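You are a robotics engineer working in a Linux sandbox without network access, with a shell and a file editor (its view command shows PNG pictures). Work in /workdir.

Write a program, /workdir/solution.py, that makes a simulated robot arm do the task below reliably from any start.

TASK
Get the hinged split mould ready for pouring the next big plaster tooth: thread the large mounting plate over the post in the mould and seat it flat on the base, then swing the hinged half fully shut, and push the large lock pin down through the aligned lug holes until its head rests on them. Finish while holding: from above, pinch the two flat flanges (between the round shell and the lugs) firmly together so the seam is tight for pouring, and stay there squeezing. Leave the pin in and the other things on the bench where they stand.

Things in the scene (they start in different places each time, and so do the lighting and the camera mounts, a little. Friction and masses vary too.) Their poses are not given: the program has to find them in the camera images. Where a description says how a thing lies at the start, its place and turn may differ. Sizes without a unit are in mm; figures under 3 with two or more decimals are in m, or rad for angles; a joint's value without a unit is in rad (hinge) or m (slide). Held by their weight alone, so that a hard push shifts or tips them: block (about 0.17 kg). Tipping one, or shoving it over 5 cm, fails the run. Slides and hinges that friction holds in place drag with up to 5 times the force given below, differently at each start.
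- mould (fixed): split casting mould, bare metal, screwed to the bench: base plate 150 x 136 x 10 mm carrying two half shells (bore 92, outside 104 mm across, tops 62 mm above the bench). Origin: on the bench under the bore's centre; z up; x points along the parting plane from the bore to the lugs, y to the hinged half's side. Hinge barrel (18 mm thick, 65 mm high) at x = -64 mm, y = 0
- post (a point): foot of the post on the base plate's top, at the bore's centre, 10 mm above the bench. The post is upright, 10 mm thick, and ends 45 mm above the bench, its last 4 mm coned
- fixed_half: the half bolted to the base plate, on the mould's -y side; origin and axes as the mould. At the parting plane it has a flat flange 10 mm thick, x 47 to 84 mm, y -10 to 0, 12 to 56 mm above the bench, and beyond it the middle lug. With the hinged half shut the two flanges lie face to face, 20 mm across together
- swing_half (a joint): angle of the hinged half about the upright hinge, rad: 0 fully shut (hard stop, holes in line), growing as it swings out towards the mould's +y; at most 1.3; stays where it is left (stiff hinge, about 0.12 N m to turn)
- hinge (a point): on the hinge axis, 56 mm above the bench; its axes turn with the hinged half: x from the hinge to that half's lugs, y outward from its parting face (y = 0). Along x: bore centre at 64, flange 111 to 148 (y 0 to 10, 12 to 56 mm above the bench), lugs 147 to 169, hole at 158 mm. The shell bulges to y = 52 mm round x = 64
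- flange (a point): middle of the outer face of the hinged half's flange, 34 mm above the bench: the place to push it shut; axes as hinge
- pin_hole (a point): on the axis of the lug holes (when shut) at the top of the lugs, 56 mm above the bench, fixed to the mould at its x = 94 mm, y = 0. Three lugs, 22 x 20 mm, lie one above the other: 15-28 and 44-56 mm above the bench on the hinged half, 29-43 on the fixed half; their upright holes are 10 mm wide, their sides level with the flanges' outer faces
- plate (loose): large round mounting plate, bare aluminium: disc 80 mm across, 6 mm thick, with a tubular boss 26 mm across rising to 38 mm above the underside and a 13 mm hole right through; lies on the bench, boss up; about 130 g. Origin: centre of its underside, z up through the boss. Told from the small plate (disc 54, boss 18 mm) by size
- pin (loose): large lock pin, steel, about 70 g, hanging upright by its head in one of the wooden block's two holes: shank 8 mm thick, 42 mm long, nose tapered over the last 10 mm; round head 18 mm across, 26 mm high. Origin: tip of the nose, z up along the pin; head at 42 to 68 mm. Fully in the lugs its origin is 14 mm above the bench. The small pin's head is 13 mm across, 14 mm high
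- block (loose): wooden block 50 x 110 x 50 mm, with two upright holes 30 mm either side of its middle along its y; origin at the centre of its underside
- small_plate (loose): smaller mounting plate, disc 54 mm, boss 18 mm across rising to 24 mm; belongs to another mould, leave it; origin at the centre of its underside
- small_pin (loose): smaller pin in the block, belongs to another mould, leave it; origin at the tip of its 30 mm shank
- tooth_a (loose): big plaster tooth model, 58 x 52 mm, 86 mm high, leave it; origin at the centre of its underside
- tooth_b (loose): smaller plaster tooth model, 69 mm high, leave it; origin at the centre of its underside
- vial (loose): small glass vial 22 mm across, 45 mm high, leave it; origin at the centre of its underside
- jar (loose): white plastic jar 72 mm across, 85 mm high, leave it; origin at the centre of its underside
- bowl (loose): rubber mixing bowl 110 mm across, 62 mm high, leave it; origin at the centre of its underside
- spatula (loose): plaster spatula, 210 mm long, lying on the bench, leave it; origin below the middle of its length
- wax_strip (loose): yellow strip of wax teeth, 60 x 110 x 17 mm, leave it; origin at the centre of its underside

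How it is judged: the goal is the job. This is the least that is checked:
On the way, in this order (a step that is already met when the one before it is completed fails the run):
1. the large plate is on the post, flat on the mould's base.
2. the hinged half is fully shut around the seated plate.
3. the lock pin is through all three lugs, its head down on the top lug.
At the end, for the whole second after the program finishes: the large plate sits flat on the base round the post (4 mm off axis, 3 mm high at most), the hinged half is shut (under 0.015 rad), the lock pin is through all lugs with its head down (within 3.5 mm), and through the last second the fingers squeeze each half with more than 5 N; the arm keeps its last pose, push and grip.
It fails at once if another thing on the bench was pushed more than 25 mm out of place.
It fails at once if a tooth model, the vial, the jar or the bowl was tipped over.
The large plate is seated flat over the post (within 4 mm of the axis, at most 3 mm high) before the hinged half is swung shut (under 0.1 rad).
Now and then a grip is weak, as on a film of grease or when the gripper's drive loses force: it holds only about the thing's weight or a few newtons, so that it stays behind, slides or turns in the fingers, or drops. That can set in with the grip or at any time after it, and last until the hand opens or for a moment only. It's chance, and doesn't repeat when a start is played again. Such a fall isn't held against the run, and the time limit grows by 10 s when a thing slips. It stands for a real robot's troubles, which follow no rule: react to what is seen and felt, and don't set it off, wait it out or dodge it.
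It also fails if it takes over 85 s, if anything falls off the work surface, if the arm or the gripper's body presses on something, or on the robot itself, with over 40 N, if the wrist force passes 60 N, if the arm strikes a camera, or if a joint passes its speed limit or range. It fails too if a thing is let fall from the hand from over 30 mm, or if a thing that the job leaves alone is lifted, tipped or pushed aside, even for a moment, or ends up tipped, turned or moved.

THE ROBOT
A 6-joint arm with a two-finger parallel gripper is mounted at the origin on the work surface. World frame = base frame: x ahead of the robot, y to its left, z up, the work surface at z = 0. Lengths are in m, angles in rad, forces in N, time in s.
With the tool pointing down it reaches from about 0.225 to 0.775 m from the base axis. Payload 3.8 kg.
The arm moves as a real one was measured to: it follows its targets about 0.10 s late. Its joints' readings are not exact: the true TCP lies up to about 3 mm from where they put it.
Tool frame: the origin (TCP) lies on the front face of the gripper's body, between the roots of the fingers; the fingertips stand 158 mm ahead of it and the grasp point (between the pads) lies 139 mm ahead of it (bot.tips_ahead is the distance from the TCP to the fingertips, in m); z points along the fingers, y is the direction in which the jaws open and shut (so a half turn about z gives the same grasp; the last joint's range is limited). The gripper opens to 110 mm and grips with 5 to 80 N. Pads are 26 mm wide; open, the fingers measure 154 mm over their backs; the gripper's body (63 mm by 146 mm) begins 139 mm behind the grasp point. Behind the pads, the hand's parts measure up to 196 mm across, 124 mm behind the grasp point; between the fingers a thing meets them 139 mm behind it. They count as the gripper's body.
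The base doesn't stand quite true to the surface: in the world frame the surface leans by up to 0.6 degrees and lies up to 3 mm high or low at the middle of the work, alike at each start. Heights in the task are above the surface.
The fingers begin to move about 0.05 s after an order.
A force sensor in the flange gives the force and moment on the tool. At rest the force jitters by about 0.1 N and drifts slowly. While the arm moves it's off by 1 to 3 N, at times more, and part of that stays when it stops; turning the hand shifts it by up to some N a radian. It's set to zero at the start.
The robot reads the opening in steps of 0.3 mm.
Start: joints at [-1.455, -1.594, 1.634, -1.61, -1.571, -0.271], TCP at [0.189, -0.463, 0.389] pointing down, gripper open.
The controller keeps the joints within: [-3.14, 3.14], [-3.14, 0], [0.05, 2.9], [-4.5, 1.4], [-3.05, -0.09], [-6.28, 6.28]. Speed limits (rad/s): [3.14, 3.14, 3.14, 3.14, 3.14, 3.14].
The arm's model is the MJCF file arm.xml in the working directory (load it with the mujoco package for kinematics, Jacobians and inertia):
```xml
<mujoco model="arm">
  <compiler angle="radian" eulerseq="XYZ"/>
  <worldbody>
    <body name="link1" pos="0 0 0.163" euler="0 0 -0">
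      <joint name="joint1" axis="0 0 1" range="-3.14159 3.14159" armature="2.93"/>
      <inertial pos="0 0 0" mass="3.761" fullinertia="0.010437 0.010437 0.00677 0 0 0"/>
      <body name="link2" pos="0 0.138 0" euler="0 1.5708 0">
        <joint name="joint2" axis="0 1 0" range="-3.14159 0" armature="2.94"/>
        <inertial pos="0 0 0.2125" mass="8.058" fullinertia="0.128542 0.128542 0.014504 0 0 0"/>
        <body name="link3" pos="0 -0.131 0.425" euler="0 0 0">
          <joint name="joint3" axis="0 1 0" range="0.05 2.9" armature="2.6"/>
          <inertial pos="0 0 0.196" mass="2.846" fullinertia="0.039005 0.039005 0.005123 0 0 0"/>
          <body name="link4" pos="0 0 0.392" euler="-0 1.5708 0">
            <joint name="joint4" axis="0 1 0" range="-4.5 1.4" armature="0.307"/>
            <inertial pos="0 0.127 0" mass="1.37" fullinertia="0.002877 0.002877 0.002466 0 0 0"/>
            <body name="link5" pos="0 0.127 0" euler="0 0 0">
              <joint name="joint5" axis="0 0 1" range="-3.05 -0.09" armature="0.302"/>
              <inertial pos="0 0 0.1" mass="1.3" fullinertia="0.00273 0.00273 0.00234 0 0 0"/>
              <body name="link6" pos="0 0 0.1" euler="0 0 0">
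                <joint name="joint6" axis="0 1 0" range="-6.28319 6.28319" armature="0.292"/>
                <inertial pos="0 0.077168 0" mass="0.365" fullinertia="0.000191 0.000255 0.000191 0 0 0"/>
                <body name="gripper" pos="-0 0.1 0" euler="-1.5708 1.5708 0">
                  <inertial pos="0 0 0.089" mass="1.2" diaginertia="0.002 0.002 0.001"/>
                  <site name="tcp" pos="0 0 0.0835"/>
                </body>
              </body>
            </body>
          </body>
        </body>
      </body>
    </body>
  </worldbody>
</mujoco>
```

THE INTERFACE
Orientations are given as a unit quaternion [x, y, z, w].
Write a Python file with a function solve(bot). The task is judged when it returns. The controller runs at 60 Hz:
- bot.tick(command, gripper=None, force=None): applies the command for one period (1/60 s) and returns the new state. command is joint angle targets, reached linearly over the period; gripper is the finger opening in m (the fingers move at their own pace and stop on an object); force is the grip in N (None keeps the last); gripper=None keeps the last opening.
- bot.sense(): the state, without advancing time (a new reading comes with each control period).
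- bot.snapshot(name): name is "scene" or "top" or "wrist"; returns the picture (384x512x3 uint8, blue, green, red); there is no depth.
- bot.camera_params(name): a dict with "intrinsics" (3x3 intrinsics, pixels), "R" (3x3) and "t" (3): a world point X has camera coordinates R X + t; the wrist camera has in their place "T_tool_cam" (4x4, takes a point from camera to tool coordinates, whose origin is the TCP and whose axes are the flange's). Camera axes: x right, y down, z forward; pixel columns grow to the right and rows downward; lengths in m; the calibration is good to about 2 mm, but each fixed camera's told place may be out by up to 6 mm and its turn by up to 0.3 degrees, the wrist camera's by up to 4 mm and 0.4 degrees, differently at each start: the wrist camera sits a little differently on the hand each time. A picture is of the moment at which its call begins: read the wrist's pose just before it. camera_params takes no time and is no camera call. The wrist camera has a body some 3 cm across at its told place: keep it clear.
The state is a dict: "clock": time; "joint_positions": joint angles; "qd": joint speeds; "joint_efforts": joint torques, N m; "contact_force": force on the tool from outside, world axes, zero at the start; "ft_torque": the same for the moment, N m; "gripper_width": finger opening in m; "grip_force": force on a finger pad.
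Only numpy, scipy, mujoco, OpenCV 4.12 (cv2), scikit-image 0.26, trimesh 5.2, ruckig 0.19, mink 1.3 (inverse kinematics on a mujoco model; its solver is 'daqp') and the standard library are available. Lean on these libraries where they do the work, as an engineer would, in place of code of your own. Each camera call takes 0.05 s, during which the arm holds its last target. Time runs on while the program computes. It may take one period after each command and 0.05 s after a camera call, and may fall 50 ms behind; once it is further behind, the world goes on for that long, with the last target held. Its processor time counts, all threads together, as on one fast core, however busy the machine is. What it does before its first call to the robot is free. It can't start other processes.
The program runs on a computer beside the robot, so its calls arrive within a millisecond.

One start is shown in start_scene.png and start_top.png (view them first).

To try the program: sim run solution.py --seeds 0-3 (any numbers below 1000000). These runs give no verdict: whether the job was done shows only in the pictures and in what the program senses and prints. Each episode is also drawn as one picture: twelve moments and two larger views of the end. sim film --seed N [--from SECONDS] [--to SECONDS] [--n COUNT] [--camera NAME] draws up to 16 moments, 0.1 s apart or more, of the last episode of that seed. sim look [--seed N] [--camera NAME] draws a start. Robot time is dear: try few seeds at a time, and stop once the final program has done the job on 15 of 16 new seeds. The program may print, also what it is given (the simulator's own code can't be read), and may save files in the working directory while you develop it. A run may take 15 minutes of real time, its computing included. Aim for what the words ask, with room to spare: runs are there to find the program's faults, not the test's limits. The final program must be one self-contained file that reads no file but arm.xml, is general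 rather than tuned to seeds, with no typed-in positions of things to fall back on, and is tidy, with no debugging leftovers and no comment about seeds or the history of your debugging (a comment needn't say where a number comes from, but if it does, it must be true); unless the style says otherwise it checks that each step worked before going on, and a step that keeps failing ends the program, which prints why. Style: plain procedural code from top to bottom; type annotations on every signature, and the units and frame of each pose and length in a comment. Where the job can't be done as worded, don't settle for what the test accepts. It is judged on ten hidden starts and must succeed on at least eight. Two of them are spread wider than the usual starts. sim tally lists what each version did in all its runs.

View /workdir/start_scene.png

View /workdir/start_top.png

```bash
cd /workdir; ls -la; sim --help; sim run --help; sim look --help; sim film --help; nproc; python -V
```

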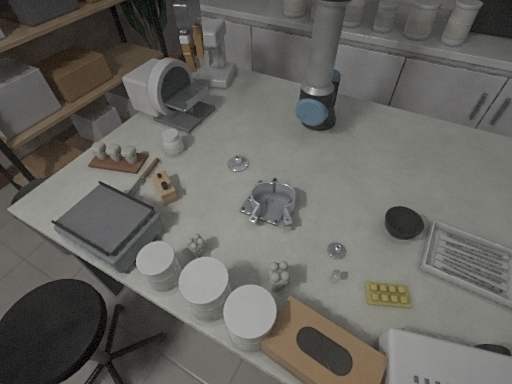

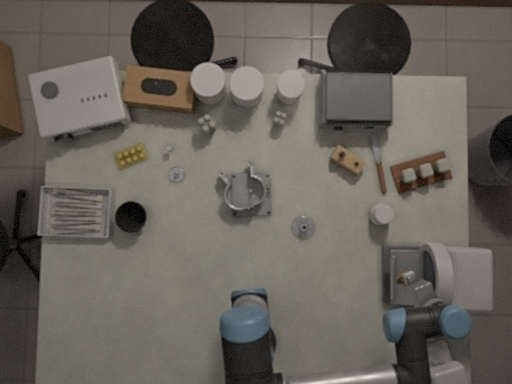

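```text
total 540
drwxr-xr-x  3 agent agent   4096 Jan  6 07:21 .
drwxr-xr-x 23 root  root    4096 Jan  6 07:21 ..
-rw-r--r--  1 agent agent   1907 Jan  1  1970 arm.xml
drwxr-xr-x  2 agent agent   4096 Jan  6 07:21 pics
-rw-r--r--  1 agent agent 275611 Jan  1  1970 start_scene.png
-rw-r--r--  1 agent agent 257855 Jan  1  1970 start_top.png
usage: sim [-h] {run,look,film,tally} ...

positional arguments:
  {run,look,film,tally}

options:
  -h, --help            show this help message and exit
usage: sim run [-h] [--seeds SEEDS] [--film] program

positional arguments:
  program

options:
  -h, --help     show this help message and exit
  --seeds SEEDS
  --film
usage: sim look [-h] [--seed SEED] [--camera CAMERA]

options:
  -h, --help       show this help message and exit
  --seed SEED
  --camera CAMERA
usage: sim film [-h] [--seed SEED] [--from START] [--to STOP] [--n N]
                [--camera CAMERA]

options:
  -h, --help       show this help message and exit
  --seed SEED
  --from START
  --to STOP
  --n N
  --camera CAMERA
4
Python 3.13.15
```

```bash
cd /workdir; for s in 1 2 3; do for c in top scene wrist; do sim look --seed $s --camera $c; done; done; ls pics; sim tally
```

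```text
picture: /workdir/pics/look_1.png
picture: /workdir/pics/look_2.png
picture: /workdir/pics/look_3.png
picture: /workdir/pics/look_4.png
picture: /workdir/pics/look_5.png
picture: /workdir/pics/look_6.png
picture: /workdir/pics/look_7.png
picture: /workdir/pics/look_8.png
picture: /workdir/pics/look_9.png
look_1.png
look_2.png
look_3.png
look_4.png
look_5.png
look_6.png
look_7.png
look_8.png
look_9.png
no runs yet
```

```bash
cd /workdir; python -c "
import cv2,numpy as np
ims=[cv2.imread(f'pics/look_{i}.png') for i in range(1,10)]
print([i.shape for i in ims])
cv2.imwrite('m.png',np.vstack([np.hstack(ims[i*3:i*3+3]) for i in range(3)]))"
```

View /workdir/m.png

```text
[(384, 512, 3), (384, 512, 3), (384, 512, 3), (384, 512, 3), (384, 512, 3), (384, 512, 3), (384, 512, 3), (384, 512, 3), (384, 512, 3)]
```

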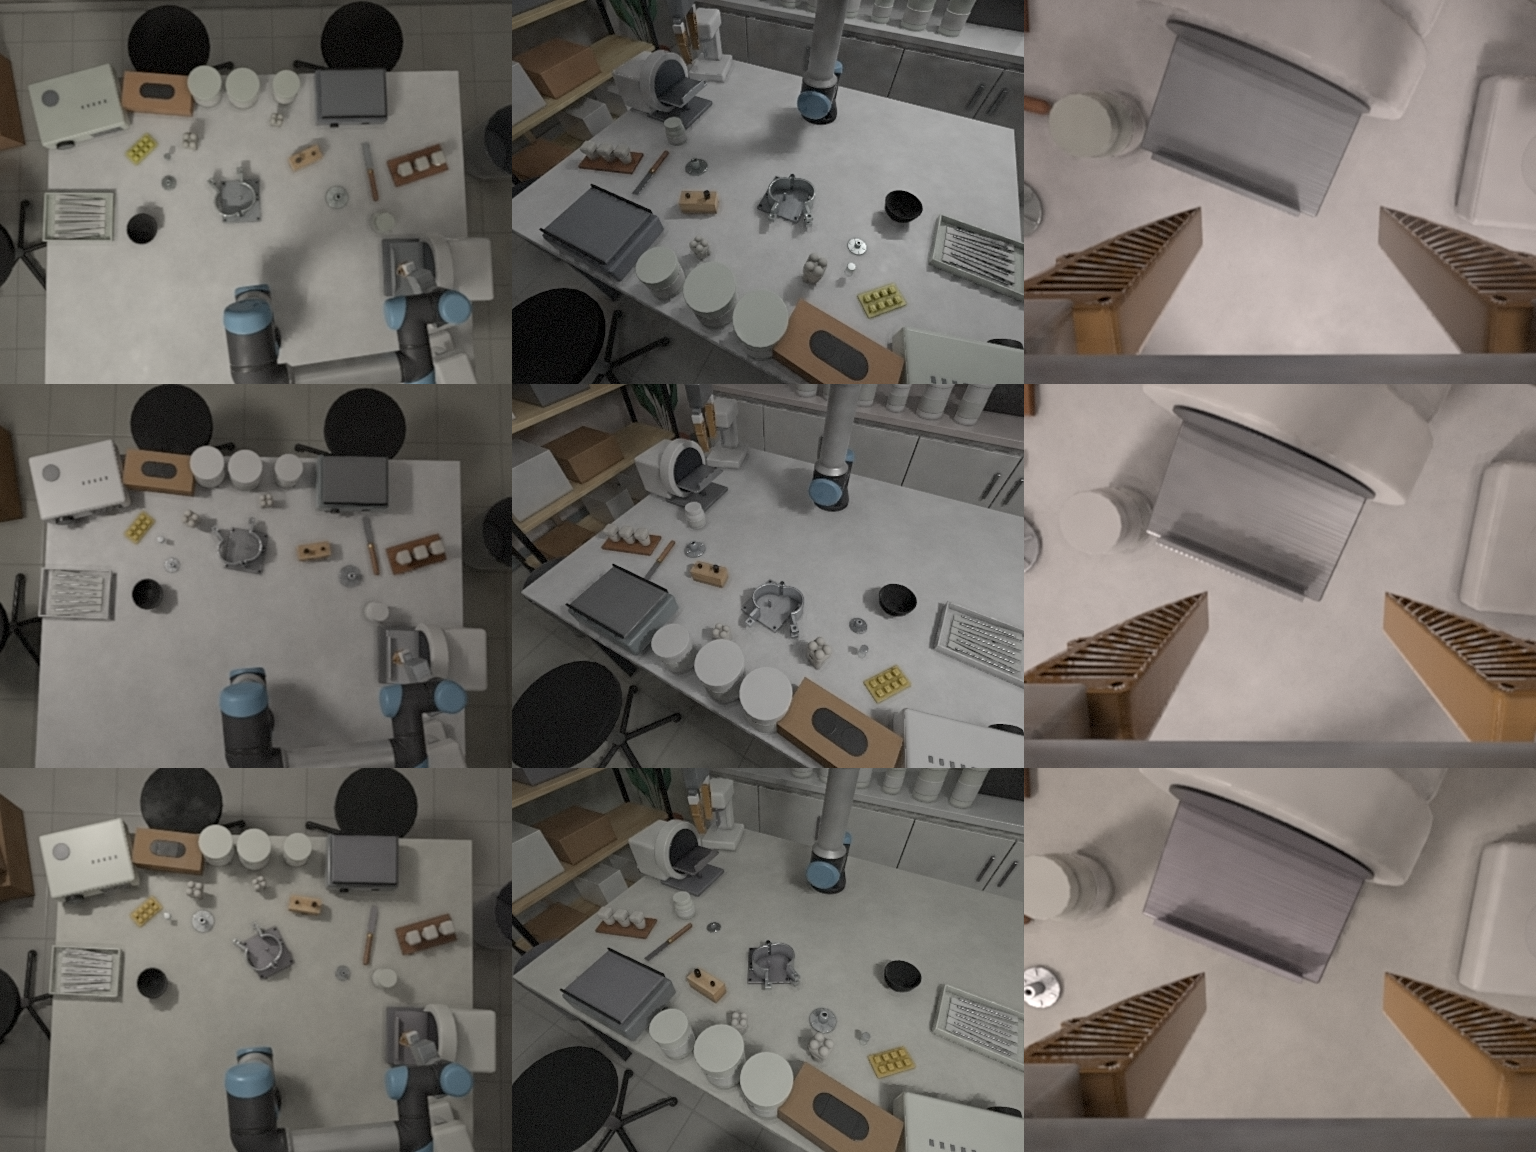

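```bash
cd /workdir; mkdir -p dev data; cat > dev/p0.py <<'E'
import numpy as np, cv2, pickle, time
def solve(bot):
    np.set_printoptions(precision=4,suppress=True)
    for n in ("top","scene","wrist"):
        print(n,bot.camera_params(n))
    print(bot.sense(), bot.tips_ahead, [a for a in dir(bot) if not a.startswith('__')])
E
sim run dev/p0.py --seeds 1; for s in $(seq 4 27); do sim look --seed $s --camera top; done | tail -1;  python -c "
import cv2,numpy as np
ims=[cv2.imread(f'pics/look_{i}.png')[60:290,90:450] for i in range(10,34)]
cv2.imwrite('m.png',np.vstack([np.hstack(ims[i*4:i*4+4]) for i in range(6)]))"
```

View /workdir/m.png

```text
seed 1: ran (1.3 s)
  peaks (forces smoothed over 0.04 s; joint_speed as a share of its limit): {'wrist_N': 0.03, 'joint_speed': 0.0}
  printed:
    top {'intrinsics': array([[522.0898,   0.    , 256.027 ],
           [  0.    , 522.0898, 184.6697],
           [  0.    ,   0.    ,   1.    ]]), 'R': array([[-0.0202, -0.9998, -0.0057],
           [-0.9962,  0.0206, -0.0842],
           [ 0.0843,  0.004 , -0.9964]]), 't': array([0.0236, 0.5342, 1.8268])}
    scene {'intrinsics': array([[296.0434,   0.    , 257.7417],
           [  0.    , 296.0434, 192.2581],
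           [  0.    ,   0.    ,   1.    ]]), 'R': array([[-0.432 ,  0.9018,  0.0102],
           [ 0.6949,  0.3401, -0.6336],
           [-0.5748, -0.2667, -0.7736]]), 't': array([ 0.2084, -0.3401,  1.2606])}
    wrist {'intrinsics': array([[366.4867,   0.    , 255.5121],
           [  0.    , 366.4867, 190.1949],
           [  0.    ,   0.    ,   1.    ]]), 'T_tool_cam': array([[-0.0006,  0.9798,  0.1999, -0.0657],
           [-1.    , -0.0007,  0.0004,  0.0098],
           [ 0.0005, -0.1999,  0.9798, -0.0648],
           [ 0.    ,  0.    ,  0.    ,  1.    ]])}
    {'clock': 0.0, 'joint_positions': array([-1.4553, -1.5943,  1.6338, -1.6103, -1.5708, -0.2713]), 'qd': array([-0.0004,  0.0004, -0.001 , -0.0006,  0.0013,  0.0011]), 'joint_efforts': array([  0.1266, -23.4392, -24.5316,  -2.8419,   0.051 ,   0.0375]), 'contact_force': array([0., 0., 0.]), 'ft_torque': array([0.0148, 0.0098, 0.0056]), 'grip_force': 0.0, 'gripper_width': 0.110424} 0.1578 ['PlanningError', 'camera_params', 'sense', 'snapshot', 'tick', 'tips_ahead']
1 run
picture: /workdir/pics/look_33.png
```

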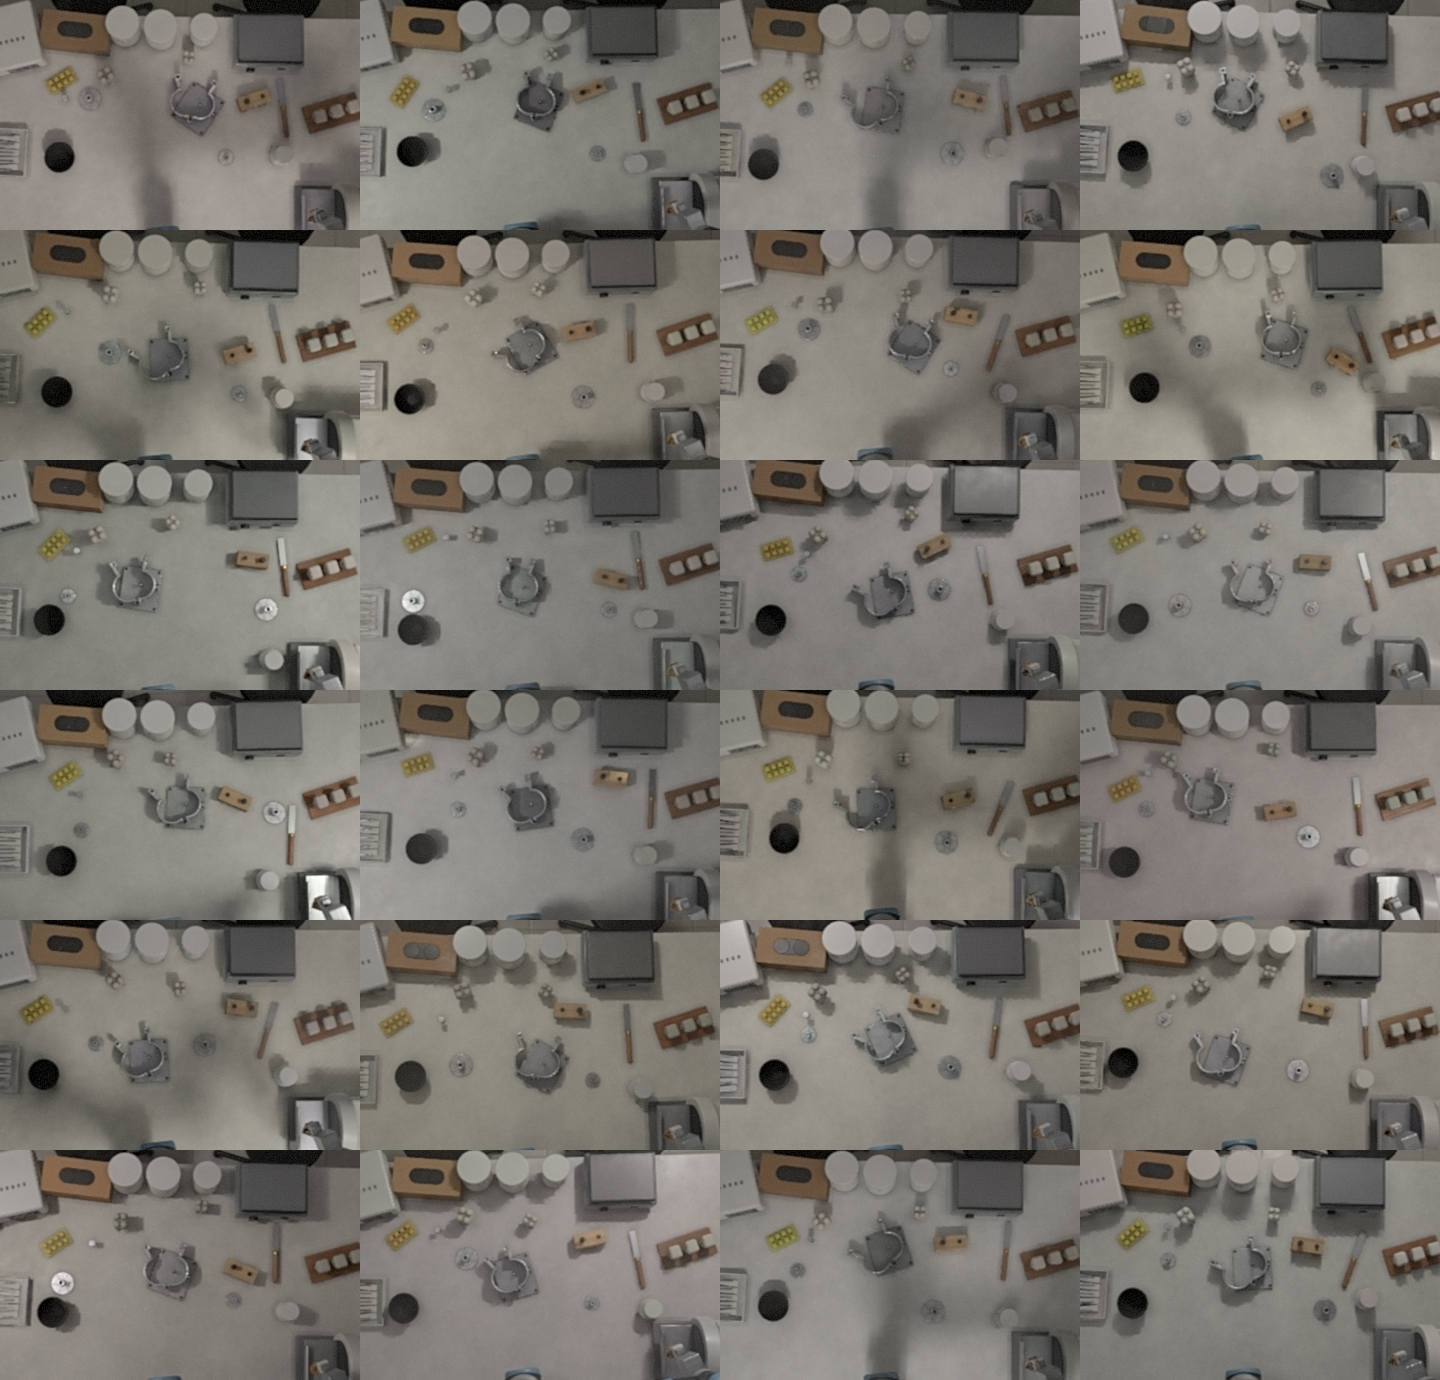

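```bash
cd /workdir; cat > dev/p1.py <<'E'
import numpy as np, cv2, pickle, time, mujoco
from scipy.spatial.transform import Rotation as Rot, Slerp
M=mujoco.MjModel.from_xml_path('arm.xml'); D=mujoco.MjData(M)
def fk(q):
    D.qpos[:]=q; mujoco.mj_kinematics(M,D); T=np.eye(4); T[:3,:3]=D.site_xmat[0].reshape(3,3); T[:3,3]=D.site_xpos[0]; return T
def ik(T,q):
    q=q.copy(); J=np.zeros((6,6))
    for i in range(20):
        C=fk(q); e=np.r_[T[:3,3]-C[:3,3],Rot.from_matrix(T[:3,:3]@C[:3,:3].T).as_rotvec()]
        if np.abs(e).max()<1e-6: break
        mujoco.mj_comPos(M,D); mujoco.mj_jacSite(M,D,J[:3],J[3:],0); q+=np.linalg.solve(J,e)
    return q
def down(p,yaw):
    T=np.eye(4); c,s=np.cos(yaw),np.sin(yaw); T[:3,:3]=[[c,s,0],[s,-c,0],[0,0,-1]]; T[:3,3]=p; return T
PIX={1:[(237,198),(337,197),(306,156)],2:[(242,165),(351,192),(314,167)],3:[(268,185),(203,152),(305,138)]}
def solve(bot):
    np.set_printoptions(precision=4,suppress=True)
    st={'q':bot.sense()['joint_positions'].copy()}; shots=[]; log=[]
    cams={n:bot.camera_params(n) for n in ('top','scene','wrist')}
    top=bot.snapshot('top'); scene=bot.snapshot('scene')
    seed=min(PIX,key=lambda s:np.abs(cv2.imread(f'pics/look_{s*3-2}.png').astype(float)-top).mean())
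    def bp(px,z):
        c=cams['top']; o=-c['R'].T@c['t']; d=c['R'].T@np.linalg.solve(c['intrinsics'],[*px,1]); return o+d*(z-o[2])/d[2]
    def tick(g=None,f=None):
        s=bot.tick(st['q'],g,f); log.append((st['q'].copy(),s)); return s
    def move(T,dur):
        A=fk(st['q']); sl=Slerp([0,1],Rot.from_matrix([A[:3,:3],T[:3,:3]])); n=int(dur*60)
        for i in range(1,n+1):
            u=i/n; u=u**3*(10-15*u+6*u*u); X=np.eye(4); X[:3,:3]=sl(u).as_matrix(); X[:3,3]=A[:3,3]*(1-u)+T[:3,3]*u
            st['q']=ik(X,st['q']); tick()
    def shot(n):
        for i in range(20): tick()
        s=bot.sense(); shots.append((n,fk(s['joint_positions']),s,bot.snapshot('wrist')))
    print(fk(st['q']))
    m,p,b=[bp(px,z) for px,z in zip(PIX[seed],(0.04,0.01,0.05))]; print(seed,m,p,b)
    def look(t,h,yaw,dur,n):
        move(down([t[0]+0.0*np.cos(yaw),t[1],h],yaw),dur); shot(n)
    look([0.52,-0.22],0.45,np.pi,2.0,'sv'); look([0.52,0.0],0.45,np.pi,1.0,'sv'); look([0.52,0.22],0.45,np.pi,1.0,'sv')
    look(m,0.26,np.pi,1.3,'m'); look(m+[0.06,0,0],0.26,np.pi,0.7,'m'); look(m,0.26,np.pi/2,1.3,'m'); look(m,0.26,np.pi*1.5-0.1,2.2,'m')
    look(b,0.27,np.pi,1.5,'b'); look(b,0.27,np.pi/2,1.3,'b')
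    look(p,0.27,np.pi,1.5,'p'); look(p,0.215,np.pi,0.7,'p')
    for i in range(60): tick(0.026)
    shot('f')
    for i in range(30): tick(0.0)
    shot('f')
    pickle.dump(dict(cams=cams,top=top,scene=scene,shots=shots,log=log),open(f'data/p1_{seed}.pkl','wb'))
E
sim run dev/p1.py --seeds 1; python -c "
import pickle,cv2,numpy as np
d=pickle.load(open('data/p1_1.pkl','rb')); ims=[s[3] for s in d['shots']]; ims+=[ims[0]*0]*2
cv2.imwrite('m.png',np.vstack([np.hstack(ims[i*3:i*3+3]) for i in range(5)]))"
```

View /workdir/m.png

```text
seed 1: ran (22.38 s)
  peaks (forces smoothed over 0.04 s; joint_speed as a share of its limit): {'wrist_N': 1.87, 'joint_speed': 0.82}
  printed:
    [[-0.3772  0.9261 -0.      0.1886]
     [ 0.9261  0.3772  0.     -0.4631]
     [ 0.      0.     -1.      0.3889]
     [ 0.      0.      0.      1.    ]]
    1 [0.4876 0.0802 0.04  ] [ 0.4857 -0.2743  0.01  ] [ 0.6294 -0.1645  0.05  ]
seed 1 drawn, picture: /workdir/pics/film_2_1.png
1 run
```

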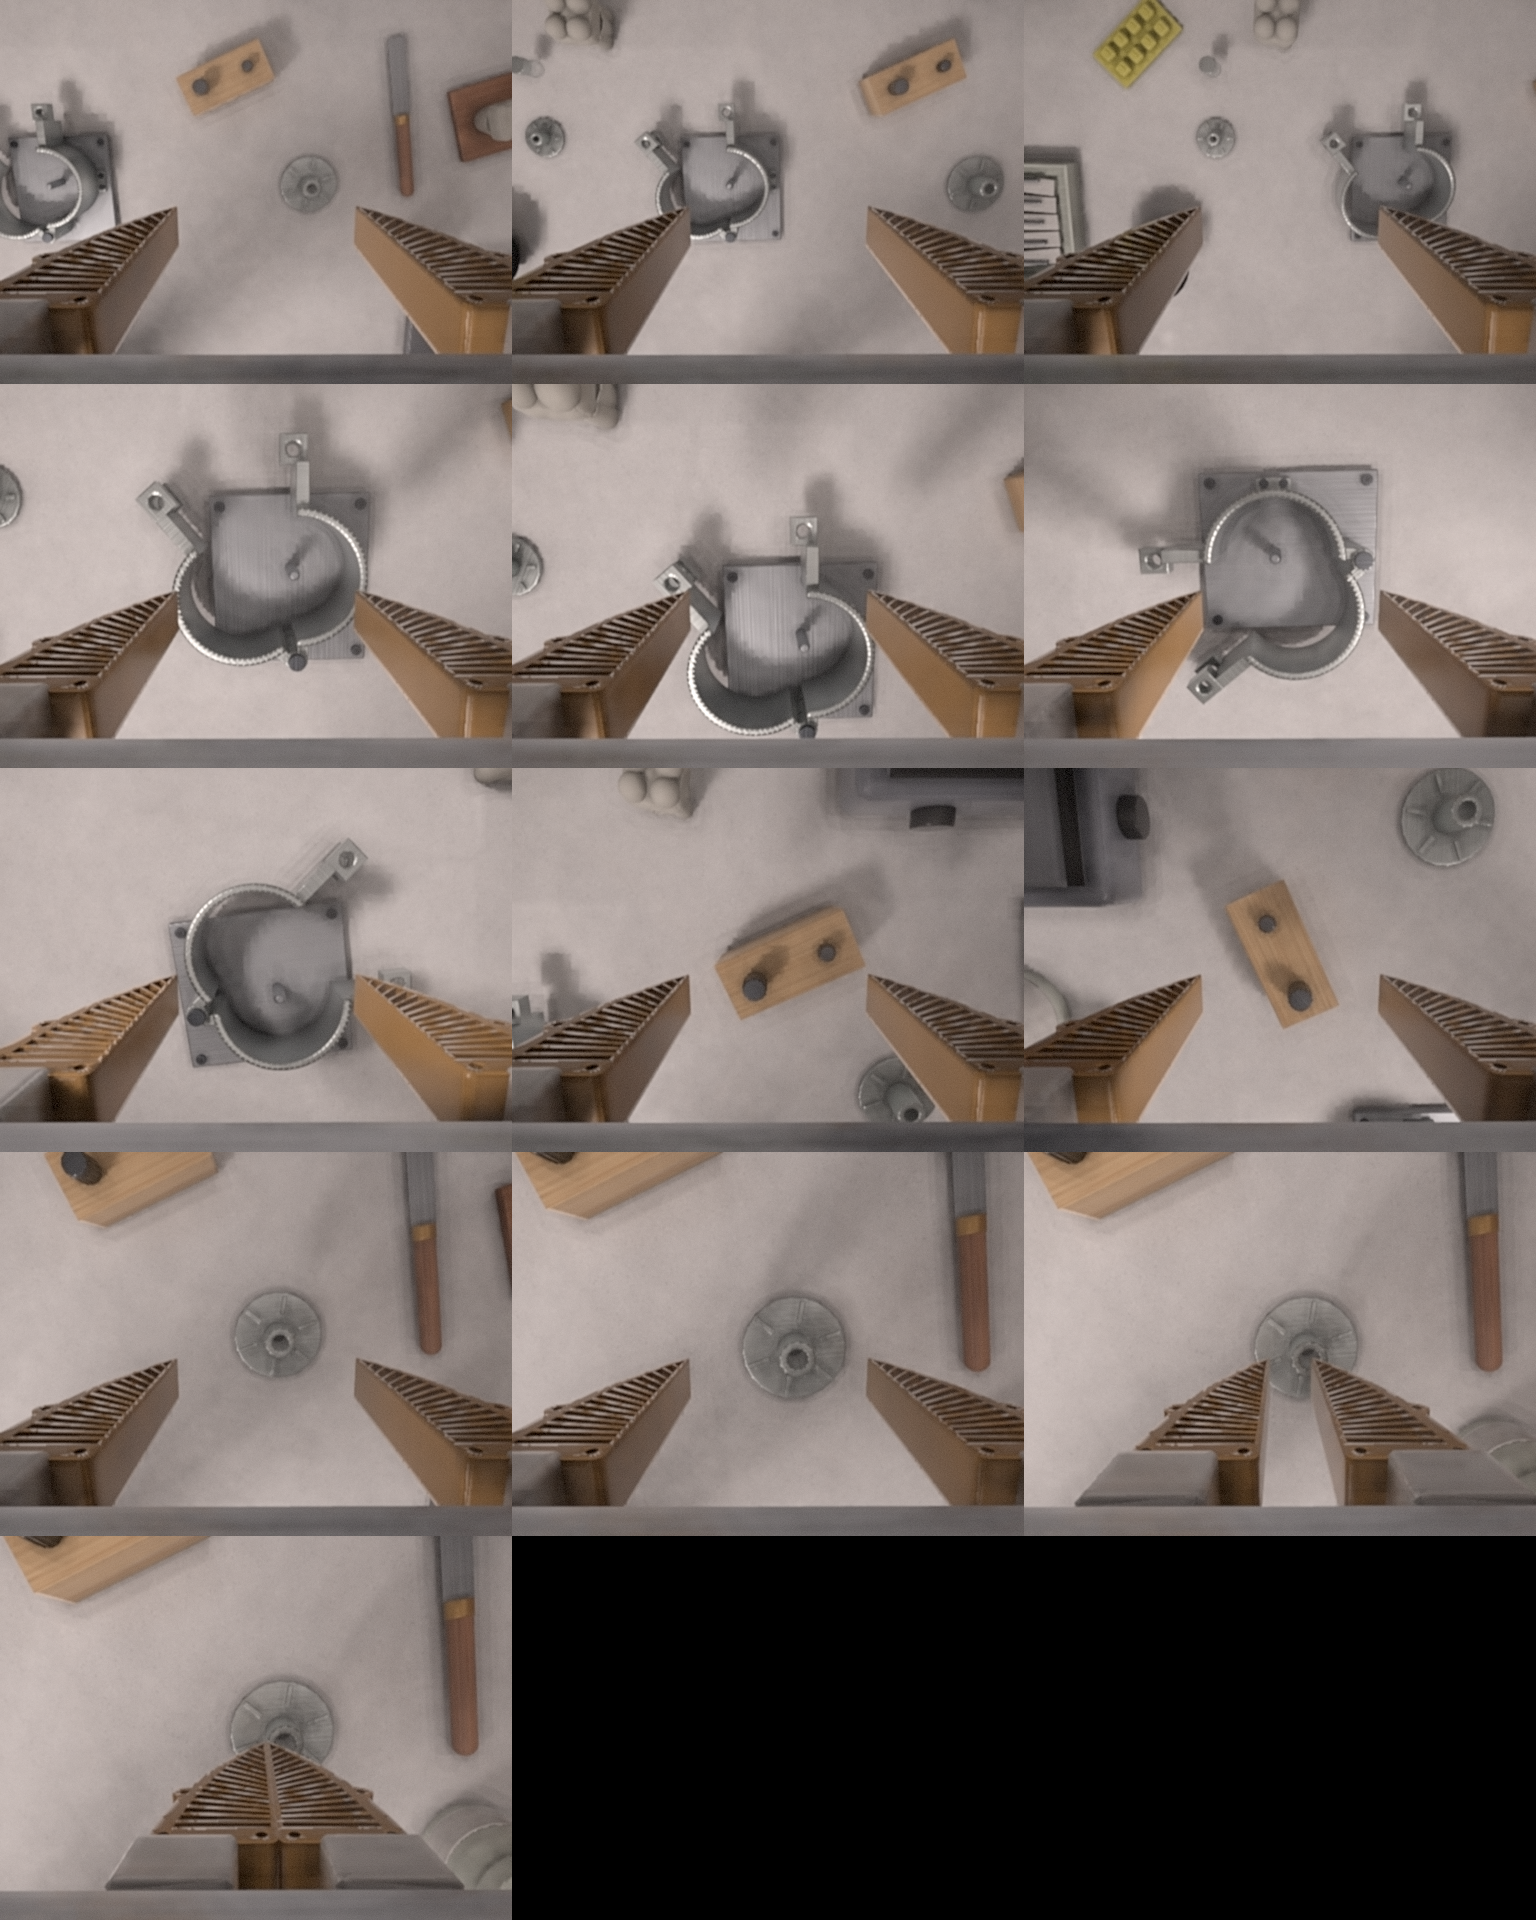

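```bash
cd /workdir; python -c "
import pickle,cv2,numpy as np
d=pickle.load(open('data/p1_1.pkl','rb')); ims=[s[3] for s in d['shots']]
z=lambda im,x,y,w,h,k: cv2.resize(im[y:y+h,x:x+w],None,fx=k,fy=k,interpolation=cv2.INTER_CUBIC)
cv2.imwrite('m.png',np.vstack([np.hstack([z(ims[3],125,35,260,260,3),z(ims[5],105,65,260,260,3)]),np.hstack([z(ims[7],195,125,156,156,5),z(ims[10],205,120,156,156,5)])]))
for n,T,s,_ in d['shots']: print(n,T[:3,3].round(4),s['gripper_width'],s['contact_force'].round(2))
L=d['log']; q=np.array([l[0] for l in L]); r=np.array([l[1]['joint_positions'] for l in L]); print(np.round((r-q)[115:142:2],5))
print([round(l[1]['gripper_width'],4) for l in L[-135:-20:3]]); print([round(l[1]['grip_force'],1) for l in L[-135::3]])
"
```

View /workdir/m.png

View /workdir/pics/film_2_1.png

```text
sv [ 0.52 -0.22  0.45] 0.110424 [ 1.64  6.57 -0.9 ]
sv [0.52 0.   0.45] 0.110424 [ 3.71  7.17 -1.08]
sv [0.52 0.22 0.45] 0.110424 [ 2.54  6.33 -0.01]
m [0.4876 0.0802 0.26  ] 0.110424 [3.05 7.92 0.45]
m [0.5476 0.0802 0.26  ] 0.110424 [3.23 6.61 0.5 ]
m [0.4876 0.0802 0.26  ] 0.110424 [-1.41 -0.55 -0.  ]
m [0.4876 0.0802 0.26  ] 0.110424 [-3.990e+00  1.057e+01 -1.000e-02]
b [ 0.6294 -0.1645  0.27  ] 0.110424 [ 2.41  7.52 -0.78]
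b [ 0.6294 -0.1645  0.27  ] 0.110424 [-2.02 -0.65 -0.7 ]
p [ 0.4857 -0.2743  0.27  ] 0.110424 [ 2.71  7.16 -0.41]
p [ 0.4857 -0.2743  0.215 ] 0.110424 [2.59 7.22 0.27]
f [ 0.4857 -0.2743  0.215 ] 0.026057999999999998 [ 2.13  6.41 -0.17]
f [ 0.4857 -0.2743  0.215 ] 0.000516 [ 2.06  6.64 -0.01]
[[-3.78e-03 -2.94e-03  4.27e-03 -1.41e-03  7.00e-05  2.67e-03]
 [-2.31e-03 -1.81e-03  2.70e-03 -9.10e-04  7.00e-05  1.71e-03]
 [-1.24e-03 -1.00e-03  1.52e-03 -5.30e-04  7.00e-05  9.90e-04]
 [-6.00e-04 -5.10e-04  7.90e-04 -3.40e-04  5.00e-05  5.30e-04]
 [-2.60e-04 -2.20e-04  4.20e-04 -2.60e-04  2.00e-05  2.90e-04]
 [-1.10e-04 -1.00e-04  2.20e-04 -1.10e-04  4.00e-05  1.70e-04]
 [-4.00e-05 -4.00e-05  1.00e-04 -5.00e-05  1.00e-05  9.00e-05]
 [-1.00e-05 -1.00e-05  5.00e-05 -4.00e-05 -0.00e+00  5.00e-05]
 [ 1.00e-05 -0.00e+00  4.00e-05 -1.00e-05  1.00e-05  3.00e-05]
 [ 1.00e-05 -0.00e+00  2.00e-05 -2.00e-05  1.00e-05  3.00e-05]
 [ 1.00e-05  1.00e-05  0.00e+00 -1.00e-05 -0.00e+00  0.00e+00]
 [ 0.00e+00 -0.00e+00  0.00e+00  1.00e-05  1.00e-05  2.00e-05]
 [ 1.00e-05  1.00e-05  0.00e+00  1.00e-05  1.00e-05  0.00e+00]
 [-1.00e-04  7.00e-05 -9.00e-05  1.00e-05 -0.00e+00 -1.10e-04]]
[0.1104, 0.1104, 0.1104, 0.1058, 0.0906, 0.0717, 0.0513, 0.0351, 0.0292, 0.0271, 0.0263, 0.0261, 0.0261, 0.0261, 0.0261, 0.0261, 0.0261, 0.0261, 0.0261, 0.0261, 0.0261, 0.0261, 0.0261, 0.0261, 0.0261, 0.0261, 0.0261, 0.0261, 0.0261, 0.0261, 0.0168, 0.0059, 0.0021, 0.0008, 0.0005, 0.0005, 0.0005, 0.0005, 0.0005]
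[0.0, 0.0, 0.0, 0.0, 0.0, 0.0, 0.0, 0.0, 0.0, 0.0, 0.0, 0.0, 0.0, 0.0, 0.0, 0.0, 0.0, 0.0, 0.0, 0.0, 0.0, 0.0, 0.0, 0.0, 0.0, 0.0, 0.0, 0.0, 0.0, 0.0, 0.0, 0.0, 0.0, 0.0, 0.0, 0.0, 0.0, 0.0, 0.0, 0.0, 0.0, 0.0, 0.0, 0.0, 0.0]
```

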